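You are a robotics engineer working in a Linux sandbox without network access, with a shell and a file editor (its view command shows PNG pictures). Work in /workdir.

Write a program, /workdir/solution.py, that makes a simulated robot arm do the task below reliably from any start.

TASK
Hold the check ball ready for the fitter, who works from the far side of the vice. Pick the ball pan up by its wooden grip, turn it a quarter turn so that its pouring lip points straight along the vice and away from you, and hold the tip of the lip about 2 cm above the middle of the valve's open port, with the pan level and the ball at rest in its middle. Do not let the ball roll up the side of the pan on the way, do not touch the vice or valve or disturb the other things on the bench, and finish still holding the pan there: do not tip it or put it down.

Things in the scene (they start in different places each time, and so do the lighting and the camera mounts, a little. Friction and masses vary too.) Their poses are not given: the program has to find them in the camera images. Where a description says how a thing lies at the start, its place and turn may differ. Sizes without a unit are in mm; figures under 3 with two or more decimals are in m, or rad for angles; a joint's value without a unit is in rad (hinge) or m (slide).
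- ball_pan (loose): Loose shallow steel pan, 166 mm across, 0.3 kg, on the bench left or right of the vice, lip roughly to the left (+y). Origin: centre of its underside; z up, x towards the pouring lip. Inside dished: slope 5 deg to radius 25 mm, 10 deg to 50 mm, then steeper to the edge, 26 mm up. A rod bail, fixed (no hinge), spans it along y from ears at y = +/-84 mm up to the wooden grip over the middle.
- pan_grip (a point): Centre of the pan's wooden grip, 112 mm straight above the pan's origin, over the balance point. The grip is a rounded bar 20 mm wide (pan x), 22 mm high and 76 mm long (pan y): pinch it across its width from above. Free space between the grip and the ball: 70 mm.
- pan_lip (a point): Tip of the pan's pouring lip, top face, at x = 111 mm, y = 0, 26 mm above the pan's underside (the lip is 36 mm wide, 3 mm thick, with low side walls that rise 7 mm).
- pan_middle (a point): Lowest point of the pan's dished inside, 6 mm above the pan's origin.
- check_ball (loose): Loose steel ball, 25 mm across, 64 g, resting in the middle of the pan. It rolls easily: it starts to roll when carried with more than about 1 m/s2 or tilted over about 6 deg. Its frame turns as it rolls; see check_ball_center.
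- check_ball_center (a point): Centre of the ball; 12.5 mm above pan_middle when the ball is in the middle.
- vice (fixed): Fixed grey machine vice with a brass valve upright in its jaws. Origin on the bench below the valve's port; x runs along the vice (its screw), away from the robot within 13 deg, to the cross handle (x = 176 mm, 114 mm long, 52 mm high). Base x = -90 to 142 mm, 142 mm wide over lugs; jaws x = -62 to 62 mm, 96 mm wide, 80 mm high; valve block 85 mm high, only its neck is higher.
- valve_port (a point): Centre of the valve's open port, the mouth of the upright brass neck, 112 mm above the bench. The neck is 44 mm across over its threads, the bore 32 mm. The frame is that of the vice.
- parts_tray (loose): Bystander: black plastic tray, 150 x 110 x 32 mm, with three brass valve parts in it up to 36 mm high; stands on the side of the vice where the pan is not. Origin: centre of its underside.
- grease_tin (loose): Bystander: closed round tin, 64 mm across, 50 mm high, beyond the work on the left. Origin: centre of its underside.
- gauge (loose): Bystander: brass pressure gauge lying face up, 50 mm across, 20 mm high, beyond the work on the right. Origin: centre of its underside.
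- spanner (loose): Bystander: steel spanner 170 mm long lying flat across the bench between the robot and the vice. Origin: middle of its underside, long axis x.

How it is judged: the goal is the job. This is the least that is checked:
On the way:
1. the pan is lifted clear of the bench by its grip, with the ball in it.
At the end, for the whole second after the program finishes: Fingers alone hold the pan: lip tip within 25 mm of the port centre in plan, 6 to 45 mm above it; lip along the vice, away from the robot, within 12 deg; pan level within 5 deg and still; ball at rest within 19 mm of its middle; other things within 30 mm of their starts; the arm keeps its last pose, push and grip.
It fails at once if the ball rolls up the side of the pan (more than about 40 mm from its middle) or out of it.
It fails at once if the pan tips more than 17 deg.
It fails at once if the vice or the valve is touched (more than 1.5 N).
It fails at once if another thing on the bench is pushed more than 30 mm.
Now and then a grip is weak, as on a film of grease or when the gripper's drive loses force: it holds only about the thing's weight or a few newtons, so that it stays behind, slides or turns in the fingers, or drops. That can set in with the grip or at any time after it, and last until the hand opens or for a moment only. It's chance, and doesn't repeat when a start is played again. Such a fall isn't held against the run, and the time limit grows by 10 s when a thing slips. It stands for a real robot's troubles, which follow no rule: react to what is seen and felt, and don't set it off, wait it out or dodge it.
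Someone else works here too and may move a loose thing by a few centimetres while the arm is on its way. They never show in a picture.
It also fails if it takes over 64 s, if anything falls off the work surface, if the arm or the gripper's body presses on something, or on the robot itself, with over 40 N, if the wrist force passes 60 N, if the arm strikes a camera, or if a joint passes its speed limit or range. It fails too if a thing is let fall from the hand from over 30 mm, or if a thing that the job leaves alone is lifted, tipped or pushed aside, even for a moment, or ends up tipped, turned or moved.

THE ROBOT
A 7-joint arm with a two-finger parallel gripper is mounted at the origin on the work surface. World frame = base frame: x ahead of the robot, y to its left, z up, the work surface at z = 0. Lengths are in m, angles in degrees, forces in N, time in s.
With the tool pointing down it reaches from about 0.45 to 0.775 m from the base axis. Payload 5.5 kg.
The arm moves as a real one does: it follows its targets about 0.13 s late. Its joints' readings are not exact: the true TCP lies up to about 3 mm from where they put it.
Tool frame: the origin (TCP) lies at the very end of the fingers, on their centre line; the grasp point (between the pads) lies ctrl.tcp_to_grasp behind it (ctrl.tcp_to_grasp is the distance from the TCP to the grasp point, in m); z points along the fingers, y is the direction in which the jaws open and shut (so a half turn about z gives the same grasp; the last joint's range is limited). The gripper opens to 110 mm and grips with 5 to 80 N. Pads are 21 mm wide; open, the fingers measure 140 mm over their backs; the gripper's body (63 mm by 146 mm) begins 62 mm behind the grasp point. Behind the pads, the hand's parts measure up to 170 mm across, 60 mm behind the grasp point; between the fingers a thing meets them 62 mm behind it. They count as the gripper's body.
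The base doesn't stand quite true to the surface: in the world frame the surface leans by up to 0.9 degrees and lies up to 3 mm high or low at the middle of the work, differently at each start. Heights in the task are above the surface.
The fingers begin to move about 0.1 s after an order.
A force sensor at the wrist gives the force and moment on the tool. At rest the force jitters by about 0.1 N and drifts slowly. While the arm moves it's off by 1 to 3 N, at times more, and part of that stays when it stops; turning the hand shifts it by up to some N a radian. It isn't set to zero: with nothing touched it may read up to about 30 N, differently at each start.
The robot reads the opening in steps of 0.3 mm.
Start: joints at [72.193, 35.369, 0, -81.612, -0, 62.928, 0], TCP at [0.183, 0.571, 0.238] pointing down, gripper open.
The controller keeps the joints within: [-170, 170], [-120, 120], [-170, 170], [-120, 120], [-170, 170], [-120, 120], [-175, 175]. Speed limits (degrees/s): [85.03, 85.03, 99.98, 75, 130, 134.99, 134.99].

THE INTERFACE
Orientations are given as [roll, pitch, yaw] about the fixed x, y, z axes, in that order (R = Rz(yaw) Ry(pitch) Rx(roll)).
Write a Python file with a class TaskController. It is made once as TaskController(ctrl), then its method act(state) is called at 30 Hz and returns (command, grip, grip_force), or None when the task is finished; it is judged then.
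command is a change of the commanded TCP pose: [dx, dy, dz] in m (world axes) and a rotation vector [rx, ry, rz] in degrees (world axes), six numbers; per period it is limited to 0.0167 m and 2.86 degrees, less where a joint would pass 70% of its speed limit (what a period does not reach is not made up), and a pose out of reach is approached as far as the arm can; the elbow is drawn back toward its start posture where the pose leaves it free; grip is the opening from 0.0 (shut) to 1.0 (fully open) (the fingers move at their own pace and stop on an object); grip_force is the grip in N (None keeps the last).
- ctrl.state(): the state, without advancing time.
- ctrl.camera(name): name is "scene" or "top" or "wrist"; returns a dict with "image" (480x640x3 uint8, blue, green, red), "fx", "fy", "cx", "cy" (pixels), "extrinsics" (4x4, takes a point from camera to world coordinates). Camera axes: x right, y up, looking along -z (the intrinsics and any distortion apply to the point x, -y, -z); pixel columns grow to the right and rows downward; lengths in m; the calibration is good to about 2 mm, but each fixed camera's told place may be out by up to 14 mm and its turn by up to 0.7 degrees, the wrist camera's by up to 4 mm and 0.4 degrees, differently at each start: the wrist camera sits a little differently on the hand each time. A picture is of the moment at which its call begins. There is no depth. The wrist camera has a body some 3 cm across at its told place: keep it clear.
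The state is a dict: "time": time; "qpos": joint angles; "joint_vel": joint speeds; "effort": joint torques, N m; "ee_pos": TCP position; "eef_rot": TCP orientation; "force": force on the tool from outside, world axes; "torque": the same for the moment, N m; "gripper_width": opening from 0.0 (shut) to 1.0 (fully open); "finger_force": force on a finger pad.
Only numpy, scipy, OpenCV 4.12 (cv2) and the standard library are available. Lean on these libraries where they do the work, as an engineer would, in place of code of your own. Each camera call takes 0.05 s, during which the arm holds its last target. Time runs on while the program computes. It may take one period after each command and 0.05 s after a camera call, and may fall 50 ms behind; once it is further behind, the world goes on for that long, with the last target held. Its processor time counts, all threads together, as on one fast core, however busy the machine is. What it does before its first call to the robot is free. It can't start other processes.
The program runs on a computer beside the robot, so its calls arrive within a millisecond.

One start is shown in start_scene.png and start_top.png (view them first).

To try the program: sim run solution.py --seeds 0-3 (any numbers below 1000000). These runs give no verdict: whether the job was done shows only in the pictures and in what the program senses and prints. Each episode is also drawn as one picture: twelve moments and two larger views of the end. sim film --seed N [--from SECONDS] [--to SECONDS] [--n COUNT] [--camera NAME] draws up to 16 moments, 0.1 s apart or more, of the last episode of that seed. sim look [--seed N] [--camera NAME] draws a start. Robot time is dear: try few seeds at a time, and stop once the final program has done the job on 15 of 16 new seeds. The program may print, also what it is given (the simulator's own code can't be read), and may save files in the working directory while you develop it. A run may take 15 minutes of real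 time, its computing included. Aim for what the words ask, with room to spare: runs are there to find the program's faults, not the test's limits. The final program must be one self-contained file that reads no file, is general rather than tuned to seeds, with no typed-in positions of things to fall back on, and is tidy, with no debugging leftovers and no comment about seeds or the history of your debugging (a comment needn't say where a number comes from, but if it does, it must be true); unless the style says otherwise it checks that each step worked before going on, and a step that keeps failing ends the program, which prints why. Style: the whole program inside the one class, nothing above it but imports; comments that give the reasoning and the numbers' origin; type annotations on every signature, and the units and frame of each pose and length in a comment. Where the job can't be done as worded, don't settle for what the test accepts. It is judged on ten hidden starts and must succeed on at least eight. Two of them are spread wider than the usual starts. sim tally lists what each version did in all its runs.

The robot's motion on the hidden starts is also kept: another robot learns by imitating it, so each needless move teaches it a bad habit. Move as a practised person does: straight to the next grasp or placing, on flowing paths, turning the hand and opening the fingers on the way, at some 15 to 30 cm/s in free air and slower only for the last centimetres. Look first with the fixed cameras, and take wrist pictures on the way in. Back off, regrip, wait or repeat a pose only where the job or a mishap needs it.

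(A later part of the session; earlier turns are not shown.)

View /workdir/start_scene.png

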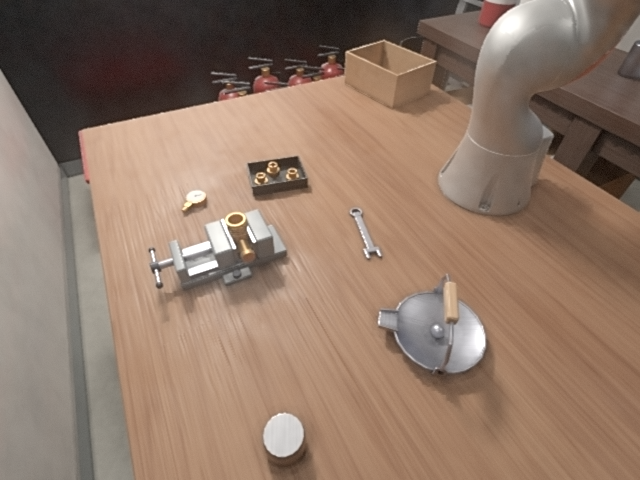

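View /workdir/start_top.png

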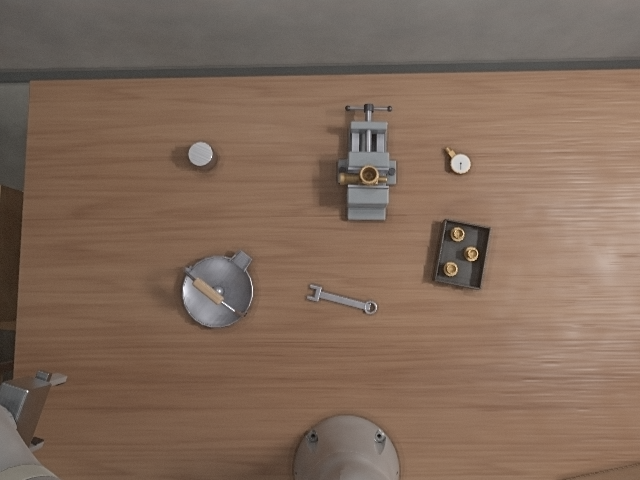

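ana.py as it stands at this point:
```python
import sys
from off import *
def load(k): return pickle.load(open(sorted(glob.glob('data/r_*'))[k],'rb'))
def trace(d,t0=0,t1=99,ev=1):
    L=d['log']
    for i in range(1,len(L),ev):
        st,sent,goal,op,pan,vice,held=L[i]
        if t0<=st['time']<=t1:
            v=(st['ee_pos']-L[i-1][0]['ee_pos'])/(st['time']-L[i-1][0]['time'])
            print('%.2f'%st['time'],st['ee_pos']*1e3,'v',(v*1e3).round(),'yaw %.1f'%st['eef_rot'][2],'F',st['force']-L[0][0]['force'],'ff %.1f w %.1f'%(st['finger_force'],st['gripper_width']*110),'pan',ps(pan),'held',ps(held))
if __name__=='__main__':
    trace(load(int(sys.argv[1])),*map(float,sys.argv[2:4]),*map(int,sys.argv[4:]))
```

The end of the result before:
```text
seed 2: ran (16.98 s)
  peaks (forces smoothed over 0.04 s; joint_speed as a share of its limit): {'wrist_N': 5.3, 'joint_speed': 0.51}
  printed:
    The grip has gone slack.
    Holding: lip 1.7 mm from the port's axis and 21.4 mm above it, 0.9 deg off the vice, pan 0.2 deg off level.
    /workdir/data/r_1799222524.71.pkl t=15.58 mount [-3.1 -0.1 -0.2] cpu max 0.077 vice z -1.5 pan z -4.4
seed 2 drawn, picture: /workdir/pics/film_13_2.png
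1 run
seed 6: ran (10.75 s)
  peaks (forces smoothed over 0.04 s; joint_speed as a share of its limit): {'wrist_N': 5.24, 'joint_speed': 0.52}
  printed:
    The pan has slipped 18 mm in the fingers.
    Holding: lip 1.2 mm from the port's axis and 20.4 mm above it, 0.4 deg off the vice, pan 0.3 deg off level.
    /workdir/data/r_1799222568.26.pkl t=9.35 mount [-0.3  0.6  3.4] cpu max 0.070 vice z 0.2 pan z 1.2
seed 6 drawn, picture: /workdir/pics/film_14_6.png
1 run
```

```bash
cd /workdir; python3 ana.py -2 7.5 13.2 3 | cut -c1-190; echo; python3 ana.py -1 3.2 7 3 | cut -c1-190; python3 replay.py -2 -1 >/dev/null
```

View /workdir/z.png

```text
7.58 [ 532.8 -103.   224.7] v [-18. 191.  -0.] yaw 108.6 F [ 0.4 -0.7 -1.7] ff 40.0 w 19.9 pan [ 527.1 -250.3   -4.5    0.    -0.3   51.8] held [   1.1    0.4  101.1 -179.8    0.4   89.5]
7.73 [529.1 -74.2 224.7] v [-28. 195.  -0.] yaw 101.9 F [-1.2  3.9 -3.7] ff 40.0 w 19.9 pan [ 527.1 -250.3   -4.5    0.    -0.3   51.8] held [   1.3    0.6  101.2 -179.8    0.4   89.8]
7.83 [526.  -57.2 224.7] v [-36. 181.   0.] yaw 98.3 F [-1.  -2.  -3.2] ff 40.0 w 19.9 pan [ 527.1 -250.3   -4.5    0.    -0.3   51.8] held [   1.3    0.6  101.2 -179.8    0.4   89.8]
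7.93 [521.6 -39.7 224.7] v [-49. 169.  -1.] yaw 93.4 F [-0.9  0.2 -3. ] ff 2.0 w 19.9 pan [ 527.1 -250.3   -4.5    0.    -0.3   51.8] held [   1.3    0.6  101.2 -179.8    0.4   89.8]
8.08 [512.1 -16.9 223.8] v [-68. 147.  -8.] yaw 87.4 F [-1.9  3.7 -2.4] ff 80.0 w 19.6 pan [ 527.1 -250.3   -4.5    0.    -0.3   51.8] held [   2.4    0.5  101.7 -179.9    0.3   89.7]
8.18 [505.9  -5.5 223. ] v [-65. 116. -10.] yaw 84.4 F [-0.6 -0.2 -2.3] ff 80.0 w 19.6 pan [ 527.1 -250.3   -4.5    0.    -0.3   51.8] held [   2.4    0.5  101.7 -179.9    0.3   89.7]
8.28 [500.1   4.5 222.1] v [-54.  92.  -8.] yaw 81.8 F [-1.5  1.1 -3. ] ff 80.0 w 19.6 pan [ 527.1 -250.3   -4.5    0.    -0.3   51.8] held [   2.4    0.5  101.7 -179.9    0.3   89.7]
8.43 [494.3  13.7 221.3] v [-33.  52.  -5.] yaw 79.3 F [-0.6  0.8 -3.3] ff 80.0 w 19.6 pan [ 527.1 -250.3   -4.5    0.    -0.3   51.8] held [   2.2    0.4  101.6 -179.9    0.2   90.2]
8.53 [492.7  16.2 221. ] v [-13.  18.  -2.] yaw 78.6 F [-0.4  0.7 -2.9] ff 80.0 w 19.6 pan [ 527.1 -250.3   -4.5    0.    -0.3   51.8] held [   2.2    0.4  101.6 -179.9    0.2   90.2]
8.63 [492.1  16.9 221. ] v [-2.  3. -0.] yaw 78.4 F [-0.6  0.2 -3.1] ff 80.0 w 19.6 pan [ 527.1 -250.3   -4.5    0.    -0.3   51.8] held [   2.2    0.4  101.6 -179.9    0.2   90.2]
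8.78 [492.8  15.1 220.9] v [  8. -18.  -0.] yaw 78.9 F [-0.3 -0.5 -3.2] ff 80.0 w 19.6 pan [ 527.1 -250.3   -4.5    0.    -0.3   51.8] held [   2.2    0.2  101.7 -179.9    0.2   90.1]
8.88 [494.3  11.7 220.9] v [ 19. -46.   0.] yaw 79.9 F [-0.9  0.9 -3. ] ff 80.0 w 19.6 pan [ 527.1 -250.3   -4.5    0.    -0.3   51.8] held [   2.2    0.2  101.7 -179.9    0.2   90.1]
8.98 [497.    5.1 220.9] v [ 30. -75.   0.] yaw 81.6 F [-1.1  0.7 -2.8] ff 80.0 w 19.6 pan [ 527.1 -250.3   -4.5    0.    -0.3   51.8] held [   2.2    0.2  101.7 -179.9    0.2   90.1]
9.13 [503.  -10.9 221. ] v [  44. -120.    0.] yaw 85.7 F [ 0.5 -3.2 -3.9] ff 80.0 w 19.6 pan [ 527.1 -250.3   -4.5    0.    -0.3   51.8] held [   2.3    0.3  101.8 -179.9    0.2   90.1]
9.23 [507.4 -23.8 221. ] v [  50. -149.    0.] yaw 88.9 F [ 0.2  1.8 -3.8] ff 80.0 w 19.6 pan [ 527.1 -250.3   -4.5    0.    -0.3   51.8] held [   2.3    0.3  101.8 -179.9    0.2   90.1]
9.33 [512.5 -40.2 221.1] v [  49. -169.    0.] yaw 93.2 F [ 0.5  0.4 -2.8] ff 80.0 w 19.6 pan [ 527.1 -250.3   -4.5    0.    -0.3   51.8] held [   2.3    0.3  101.8 -179.9    0.2   90.1]
9.48 [519.4 -67.5 221.2] v [  46. -188.    1.] yaw 99.5 F [ 0.3 -3.6 -3.6] ff 80.0 w 19.6 pan [ 527.1 -250.3   -4.5    0.    -0.3   51.8] held [   2.4    0.5  101.9 -179.9    0.3   90.2]
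9.58 [523.  -84.6 221.2] v [  37. -185.    0.] yaw 103.0 F [ 0.5 -0.5 -3.8] ff 80.0 w 19.6 pan [ 527.1 -250.3   -4.5    0.    -0.3   51.8] held [   2.4    0.5  101.9 -179.9    0.3   90.2]
9.68 [ 526.2 -103.5  221.2] v [  30. -189.    0.] yaw 108.0 F [ 0.8 -0.9 -3.5] ff 80.0 w 19.6 pan [ 527.1 -250.3   -4.5    0.    -0.3   51.8] held [   2.4    0.5  101.9 -179.9    0.3   90.2]
9.83 [ 529.7 -132.9  221.2] v [  22. -201.    0.] yaw 114.7 F [ 0.5 -4.5 -3.7] ff 80.0 w 19.6 pan [ 527.1 -250.3   -4.5    0.    -0.3   51.8] held [   1.2    0.4  101.3 -179.8    0.4   89.6]
9.93 [ 531.1 -151.   221.2] v [  13. -195.   -0.] yaw 118.3 F [-0.3 -1.  -3.3] ff 80.0 w 19.6 pan [ 527.1 -250.3   -4.5    0.    -0.3   51.8] held [   1.2    0.4  101.3 -179.8    0.4   89.6]
10.03 [ 531.9 -170.8  221. ] v [   5. -198.   -2.] yaw 123.4 F [-0.7  1.  -2.3] ff 80.0 w 19.6 pan [ 527.1 -250.3   -4.5    0.    -0.3   51.8] held [   1.2    0.4  101.3 -179.8    0.4   89.6
10.18 [ 531.6 -200.1  220.5] v [  -4. -195.   -5.] yaw 130.0 F [-1.3 -5.  -3.5] ff 80.0 w 19.6 pan [ 527.1 -250.3   -4.5    0.    -0.3   51.8] held [   1.     0.4  100.8 -179.9    0.4   89.6
10.28 [ 530.9 -215.6  219.1] v [  -9. -158.  -20.] yaw 133.4 F [-0.1 -1.2 -2.4] ff 80.0 w 19.6 pan [ 527.1 -250.3   -4.5    0.    -0.3   51.8] held [   1.     0.4  100.8 -179.9    0.4   89.6
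10.38 [ 529.9 -229.4  215.3] v [ -11. -127.  -49.] yaw 136.6 F [-1.  -0.9 -1.8] ff 80.0 w 19.6 pan [ 527.1 -250.3   -4.5    0.    -0.3   51.8] held [   1.     0.4  100.8 -179.9    0.4   89.6
10.53 [ 528.4 -243.6  202.8] v [ -9. -83. -98.] yaw 139.7 F [-0.7 -1.2 -5.2] ff 80.0 w 19.6 pan [ 527.1 -250.3   -4.5    0.    -0.3   51.8] held [   1.     0.3  100.7 -179.8    0.4   89.6]
10.63 [ 528.  -248.2  191.1] v [  -3.  -39. -135.] yaw 140.7 F [-0.2 -0.8 -3.1] ff 80.0 w 19.6 pan [ 527.1 -250.3   -4.5    0.    -0.3   51.8] held [   1.     0.3  100.7 -179.8    0.4   89.6
10.73 [ 527.6 -250.5  175.6] v [  -2.  -15. -162.] yaw 141.2 F [-0.6 -0.6 -2.5] ff 80.0 w 19.6 pan [ 527.1 -250.3   -4.5    0.    -0.3   51.8] held [   1.     0.3  100.7 -179.8    0.4   89.6
10.88 [ 527.5 -251.2  149.5] v [  -1.   -2. -180.] yaw 141.4 F [-1.4 -0.4 -6. ] ff 80.0 w 19.6 pan [ 527.1 -250.3   -4.5    0.    -0.3   51.8] held [   1.1    0.4  100.8 -179.9    0.4   89.7
10.98 [ 527.6 -251.2  134.4] v [  -0.    0. -156.] yaw 141.5 F [ 0.   0.4 -3.5] ff 80.0 w 19.6 pan [ 527.1 -250.3   -4.5    0.    -0.3   51.8] held [   1.1    0.4  100.8 -179.9    0.4   89.7
11.08 [ 527.4 -251.2  120.4] v [  -1.    0. -129.] yaw 141.5 F [-0.7 -0.3 -3.3] ff 80.0 w 19.6 pan [ 527.1 -250.3   -4.5    0.    -0.3   51.8] held [   1.1    0.4  100.8 -179.9    0.4   89.7
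11.23 [ 527.3 -251.2  105.9] v [ -1.   0. -86.] yaw 141.5 F [-0.6 -0.2 -4.7] ff 80.0 w 19.6 pan [ 527.1 -250.3   -4.5    0.    -0.3   51.8] held [   1.1    0.3  100.6 -179.9    0.4   89.7]
11.33 [ 527.4 -251.2  101.1] v [  0.  -0. -40.] yaw 141.5 F [-0.9 -0.3 -3.9] ff 80.0 w 19.6 pan [ 527.1 -250.3   -4.5    0.    -0.3   51.8] held [   1.1    0.3  100.6 -179.9    0.4   89.7]
11.43 [ 527.4 -251.2   98.8] v [  0.  -0. -16.] yaw 141.5 F [-0.3  0.2 -3.2] ff 80.0 w 19.6 pan [ 526.8 -250.3   -4.5    0.     0.    51.7] held [   1.1    0.3  100.6 -179.9    0.4   89.7]
11.53 [ 527.4 -251.2   98.1] v [ 0. -0. -4.] yaw 141.5 F [-0.4 -0.2 -3.1] ff 80.0 w 19.6 pan [ 526.8 -250.3   -4.5    0.     0.    51.7] held [   1.1    0.3  100.6 -179.9    0.4   89.7]
11.63 [ 527.5 -251.2   98. ] v [ 0. -0. -1.] yaw 141.5 F [-0.5 -0.2 -0.1] ff 0.0 w 45.5 pan [ 526.8 -250.3   -4.5    0.     0.    51.7] held [   1.1    0.3  100.6 -179.9    0.4   89.7]
11.73 [ 527.5 -251.2   98. ] v [-0.  0. -0.] yaw 141.5 F [-0.4 -0.3 -0. ] ff 0.0 w 61.9 pan [ 526.8 -250.2   -4.3    0.    -0.4   51.6] held [   1.1    0.3  100.6 -179.9    0.4   89.7]
11.88 [ 527.5 -251.2   97.9] v [-0.  0. -0.] yaw 141.5 F [-0.4 -0.3  0. ] ff 0.0 w 63.9 pan [ 526.8 -250.2   -4.3    0.    -0.4   51.6] held [   1.1    0.3  100.6 -179.9    0.4   89.7]
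11.98 [ 527.5 -251.2   97.8] v [-1.  1. -2.] yaw 141.5 F [-0.4 -0.2  0.4] ff 0.0 w 63.9 pan [ 526.8 -250.2   -4.3    0.    -0.4   51.6] held [   1.1    0.3  100.6 -179.9    0.4   89.7]
12.08 [ 527.4 -250.9   97.2] v [-1.  3. -8.] yaw 141.6 F [-0.3 -0.1  0.1] ff 0.0 w 63.9 pan [ 526.8 -250.2   -4.3    0.    -0.4   51.6] held [   1.1    0.3  100.6 -179.9    0.4   89.7]
12.18 [ 527.2 -250.6   96.5] v [-1.  3. -6.] yaw 141.8 F [-0.2 -0.1 -0.1] ff 0.0 w 62.1 pan [ 526.8 -250.2   -4.3    0.    -0.4   51.6] held [   1.1    0.3  100.6 -179.9    0.4   89.7]
12.28 [ 527.2 -250.5   96.2] v [-0.  0. -2.] yaw 141.8 F [-0.4 -0.3  0. ] ff 0.0 w 51.8 pan [ 526.8 -250.2   -4.3    0.    -0.4   51.6] held [   1.1    0.3  100.6 -179.9    0.4   89.7]
12.38 [ 527.2 -250.5   96.1] v [ 0.  0. -0.] yaw 141.8 F [-0.3 -0.2 -0.1] ff 0.0 w 40.0 pan [ 526.8 -250.2   -4.3    0.    -0.4   51.6] held [   1.1    0.3  100.6 -179.9    0.4   89.7]
12.48 [ 527.2 -250.5   96.1] v [-0.  0. -0.] yaw 141.8 F [-0.3 -0.3 -0. ] ff 0.0 w 27.9 pan [ 526.8 -250.2   -4.3    0.    -0.4   51.6] held [   1.1    0.3  100.6 -179.9    0.4   89.7]
12.58 [ 527.2 -250.5   96.1] v [1. 0. 1.] yaw 141.8 F [-0.2  0.1  1.2] ff 40.0 w 19.9 pan [ 527.1 -249.9   -4.4    0.    -0.3   51.9] held [   0.6    0.4  100.5 -179.9    0.3   89.9]
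12.73 [ 527.2 -250.4   96.1] v [-0.  0.  0.] yaw 141.8 F [-0.1  0.1  0.1] ff 40.0 w 19.9 pan [ 527.1 -249.9   -4.4    0.    -0.3   51.9] held [   0.6    0.4  100.5 -179.9    0.3   89.9]
12.83 [ 527.1 -250.4   96.5] v [-2.  0.  8.] yaw 141.8 F [-0.3  0.1 -3.4] ff 40.0 w 19.9 pan [ 527.1 -249.9   -4.4    0.    -0.3   51.9] held [   0.6    0.4  100.5 -179.9    0.3   89.9]
12.93 [ 527.  -250.4   98.9] v [-0.  0. 34.] yaw 141.8 F [-0.4 -0.2 -3.9] ff 40.0 w 19.9 pan [ 527.1 -249.9   -4.4    0.    -0.3   51.9] held [   0.6    0.4  100.5 -179.9    0.3   89.9]
13.03 [ 527.  -250.4  104.8] v [-0.  0. 72.] yaw 141.8 F [-0.5 -0.  -4.2] ff 40.0 w 19.9 pan [ 527.1 -249.9   -4.4    0.    -0.3   51.9] held [   0.6    0.4  100.5 -179.9    0.3   89.9]
13.13 [ 527.  -250.4  114.9] v [  0.  -0. 115.] yaw 141.8 F [-0.1  0.1 -4.2] ff 40.0 w 19.9 pan [ 527.1 -249.9   -4.4    0.    -0.3   51.9] held [   0.5    0.3  100.7 -179.8    0.3   89.9]

3.23 [508.1 356.8 101. ] v [ 0.  0. -0.] yaw 166.3 F [ 0.3 -0.8  0.2] ff 0.0 w 31.9 pan [ 507.6  356.6    1.5   -0.1   -0.  -103.9] held [0. 0. 0. 0. 0. 0.]
3.33 [508.1 356.8 101. ] v [ 0. -0.  0.] yaw 166.3 F [-0.4 -2.5  1.4] ff 0.7 w 20.1 pan [ 507.6  356.6    1.5   -0.1   -0.  -103.9] held [0. 0. 0. 0. 0. 0.]
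3.48 [508.1 356.8 100.9] v [-0. -0. -0.] yaw 166.3 F [ 0.4 -1.  -0.6] ff 39.9 w 19.9 pan [ 507.6  356.9    1.    -0.1   -0.  -103.8] held [  0.7  -0.1  99.9 179.8   0.  -89.9]
3.58 [508.1 356.8 101.1] v [-2. -0.  4.] yaw 166.3 F [ 0.4 -0.9 -2.1] ff 22.0 w 19.9 pan [ 507.6  356.9    1.    -0.1   -0.  -103.8] held [  0.7  -0.1  99.9 179.8   0.  -89.9]
3.68 [508.  356.8 102.6] v [-0. -0. 23.] yaw 166.3 F [ 0.  -0.5 -2.7] ff 21.4 w 19.9 pan [ 507.6  356.9    1.    -0.1   -0.  -103.8] held [  0.7  -0.1  99.9 179.8   0.  -89.9]
3.78 [508.  356.8 107. ] v [-0. -0. 56.] yaw 166.3 F [-0.1 -0.2 -2.7] ff 21.4 w 19.9 pan [ 507.6  356.9    1.    -0.1   -0.  -103.8] held [  0.7  -0.1  99.9 179.8   0.  -89.9]
3.88 [508.  356.8 115.2] v [-0. -0. 96.] yaw 166.3 F [ 0.2 -0.2 -3.1] ff 21.4 w 19.9 pan [ 507.6  356.9    1.    -0.1   -0.  -103.8] held [  0.7  -0.1  99.9 179.8   0.  -89.9]
4.03 [508.2 356.9 135. ] v [  2.   1. 129.] yaw 166.3 F [-0.1 -1.4 -2.4] ff 0.0 w 4.3 pan [ 507.7  357.     1.     0.     0.  -103.5] held [  0.4   0.2 117.8 179.8  -0.  -90.2]
4.13 [508.3 357.  147.5] v [  3.   2. 100.] yaw 166.3 F [ 0.3 -0.6  2.4] ff 0.0 w 16.4 pan [ 507.7  357.     1.     0.     0.  -103.5] held [  0.4   0.2 117.8 179.8  -0.  -90.2]
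4.23 [508.3 357.  151.7] v [-2. -1. 23.] yaw 166.3 F [ 0.4 -0.7  0.7] ff 0.0 w 52.4 pan [ 507.7  357.     1.     0.     0.  -103.5] held [  0.4   0.2 117.8 179.8  -0.  -90.2]
4.38 [508.2 356.9 152.7] v [-1. -1.  3.] yaw 166.3 F [ 0.3 -0.7  0. ] ff 0.0 w 63.6 pan [ 507.8  357.1    1.5   -0.1   -0.  -103.5] held [  0.4   0.2 117.8 179.8  -0.  -90.2]
4.48 [508.2 356.9 152.8] v [ 0.  0. -0.] yaw 166.3 F [ 0.2 -0.8 -0. ] ff 0.0 w 63.9 pan [ 507.8  357.1    1.5   -0.1   -0.  -103.5] held [  0.4   0.2 117.8 179.8  -0.  -90.2]
4.58 [508.2 356.9 152.2] v [  0.   1. -11.] yaw 166.3 F [ 0.2 -0.9  0.8] ff 0.0 w 63.9 pan [ 507.8  357.1    1.5   -0.1   -0.  -103.5] held [  0.4   0.2 117.8 179.8  -0.  -90.2]
4.73 [508.2 357.  146.4] v [ -0.   1. -51.] yaw 166.4 F [-0.2 -0.6 -0.6] ff 0.0 w 63.9 pan [ 507.7  357.1    1.3   -0.1   -0.  -103.4] held [  0.4   0.2 117.8 179.8  -0.  -90.2]
4.83 [508.2 357.1 138.9] v [  0.   1. -92.] yaw 166.5 F [ 0.8 -0.6  0.7] ff 0.0 w 63.9 pan [ 507.7  357.1    1.3   -0.1   -0.  -103.4] held [  0.4   0.2 117.8 179.8  -0.  -90.2]
4.93 [508.2 357.1 128.2] v [  -0.   -0. -111.] yaw 166.5 F [ 0.7 -0.5  0.5] ff 0.0 w 63.9 pan [ 507.7  357.1    1.3   -0.1   -0.  -103.4] held [  0.4   0.2 117.8 179.8  -0.  -90.2]
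5.08 [508.1 357.  112.4] v [  -1.   -1. -102.] yaw 166.5 F [ 0.5 -1.1 -2.1] ff 0.0 w 62.4 pan [ 507.6  357.     1.4   -0.1    0.  -103.4] held [  0.4   0.2 117.8 179.8  -0.  -90.2]
5.18 [508.1 357.  105.9] v [  0.  -0. -58.] yaw 166.5 F [-0.1 -1.2 -1.1] ff 0.0 w 35.7 pan [ 507.6  357.     1.4   -0.1    0.  -103.4] held [  0.4   0.2 117.8 179.8  -0.  -90.2]
5.28 [508.  357.  102.3] v [ -0.  -0. -25.] yaw 166.5 F [ 0.2 -0.5 -0.6] ff 0.0 w 28.5 pan [ 507.6  357.     1.4   -0.1    0.  -103.4] held [  0.4   0.2 117.8 179.8  -0.  -90.2]
5.38 [508.1 357.  101.2] v [ 0.  0. -6.] yaw 166.5 F [ 0.1 -0.7 -0. ] ff 0.0 w 38.6 pan [ 507.6  357.     1.4   -0.1    0.  -103.4] held [  0.4   0.2 117.8 179.8  -0.  -90.2]
5.48 [508.1 357.  101. ] v [ 0.  0. -1.] yaw 166.5 F [ 0.2 -0.7  0.2] ff 0.0 w 34.8 pan [ 507.6  357.     1.4   -0.1    0.  -103.4] held [  0.4   0.2 117.8 179.8  -0.  -90.2]
5.58 [508.1 357.  101. ] v [ 0.  0. -0.] yaw 166.5 F [ 0.2 -0.6  0.2] ff 0.0 w 23.9 pan [ 507.6  357.     1.4   -0.1    0.  -103.4] held [  0.4   0.2 117.8 179.8  -0.  -90.2]
5.73 [508.1 357.  100.9] v [0. 0. 0.] yaw 166.5 F [-0.  -1.  -0.1] ff 40.0 w 19.9 pan [ 507.6  357.1    1.2   -0.1    0.  -103.3] held [  0.7  -0.   99.8 179.8  -0.  -90.2]
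5.83 [508.1 357.  101. ] v [-1. -0.  1.] yaw 166.5 F [ 0.1 -0.6 -2.6] ff 40.0 w 19.9 pan [ 507.6  357.1    1.2   -0.1    0.  -103.3] held [  0.7  -0.   99.8 179.8  -0.  -90.2]
5.93 [508.  357.  101.8] v [-1. -0. 14.] yaw 166.5 F [ 0.1 -0.5 -3.3] ff 40.0 w 19.9 pan [ 507.6  357.1    1.2   -0.1    0.  -103.3] held [  0.7  -0.   99.8 179.8  -0.  -90.2]
6.03 [507.9 356.9 105.1] v [-0. -0. 43.] yaw 166.5 F [ 0.1 -0.6 -4. ] ff 40.0 w 19.9 pan [ 507.6  357.1    1.2   -0.1    0.  -103.3] held [  0.7  -0.   99.8 179.8  -0.  -90.2]
6.13 [507.9 356.9 112. ] v [-0.  0. 82.] yaw 166.5 F [ 0.2 -0.6 -3.8] ff 40.0 w 19.9 pan [ 507.6  357.1    1.2   -0.1    0.  -103.3] held [  0.7  -0.   99.8 179.8  -0.  -90.2]
6.28 [508.1 357.  130.6] v [  1.   1. 141.] yaw 166.5 F [ 0.7 -0.4  1. ] ff 40.0 w 19.9 pan [ 507.6  357.1    1.2   -0.1    0.  -103.3] held [  0.7  -0.1  99.9 179.7   0.  -90.1]
6.38 [508.  356.9 145.8] v [ -0.  -1. 173.] yaw 166.5 F [-0.2  0.  -3.4] ff 40.0 w 19.9 pan [ 507.6  357.1    1.2   -0.1    0.  -103.3] held [  0.7  -0.1  99.9 179.7   0.  -90.1]
6.48 [508.2 356.4 164.3] v [  2. -10. 186.] yaw 166.7 F [ 0.   0.6 -3.7] ff 40.0 w 19.9 pan [ 507.6  357.1    1.2   -0.1    0.  -103.3] held [  0.7  -0.1  99.9 179.7   0.  -90.1]
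6.63 [508.7 351.5 191. ] v [  5. -42. 175.] yaw 168.3 F [ 0.1 -2.3  0. ] ff 40.0 w 19.9 pan [ 507.6  357.1    1.2   -0.1    0.  -103.3] held [  0.6  -0.   99.7 179.7  -0.  -90.1]
6.73 [509.1 345.2 204. ] v [  5. -79. 127.] yaw 170.3 F [ 0.7  1.3 -2. ] ff 40.0 w 19.9 pan [ 507.6  357.1    1.2   -0.1    0.  -103.3] held [  0.6  -0.   99.7 179.7  -0.  -90.1]
6.83 [509.8 335.2 214.2] v [   7. -110.   88.] yaw 173.5 F [ 1.   0.4 -0.9] ff 40.0 w 19.9 pan [ 507.6  357.1    1.2   -0.1    0.  -103.3] held [  0.6  -0.   99.7 179.7  -0.  -90.1]
6.98 [510.6 314.6 221.9] v [   5. -148.   39.] yaw 179.5 F [ 1.1 -3.8 -1.6] ff 40.0 w 19.9 pan [ 507.6  357.1    1.2   -0.1    0.  -103.3] held [  0.8   0.1  99.7 179.8  -0.1 -90.3]
```

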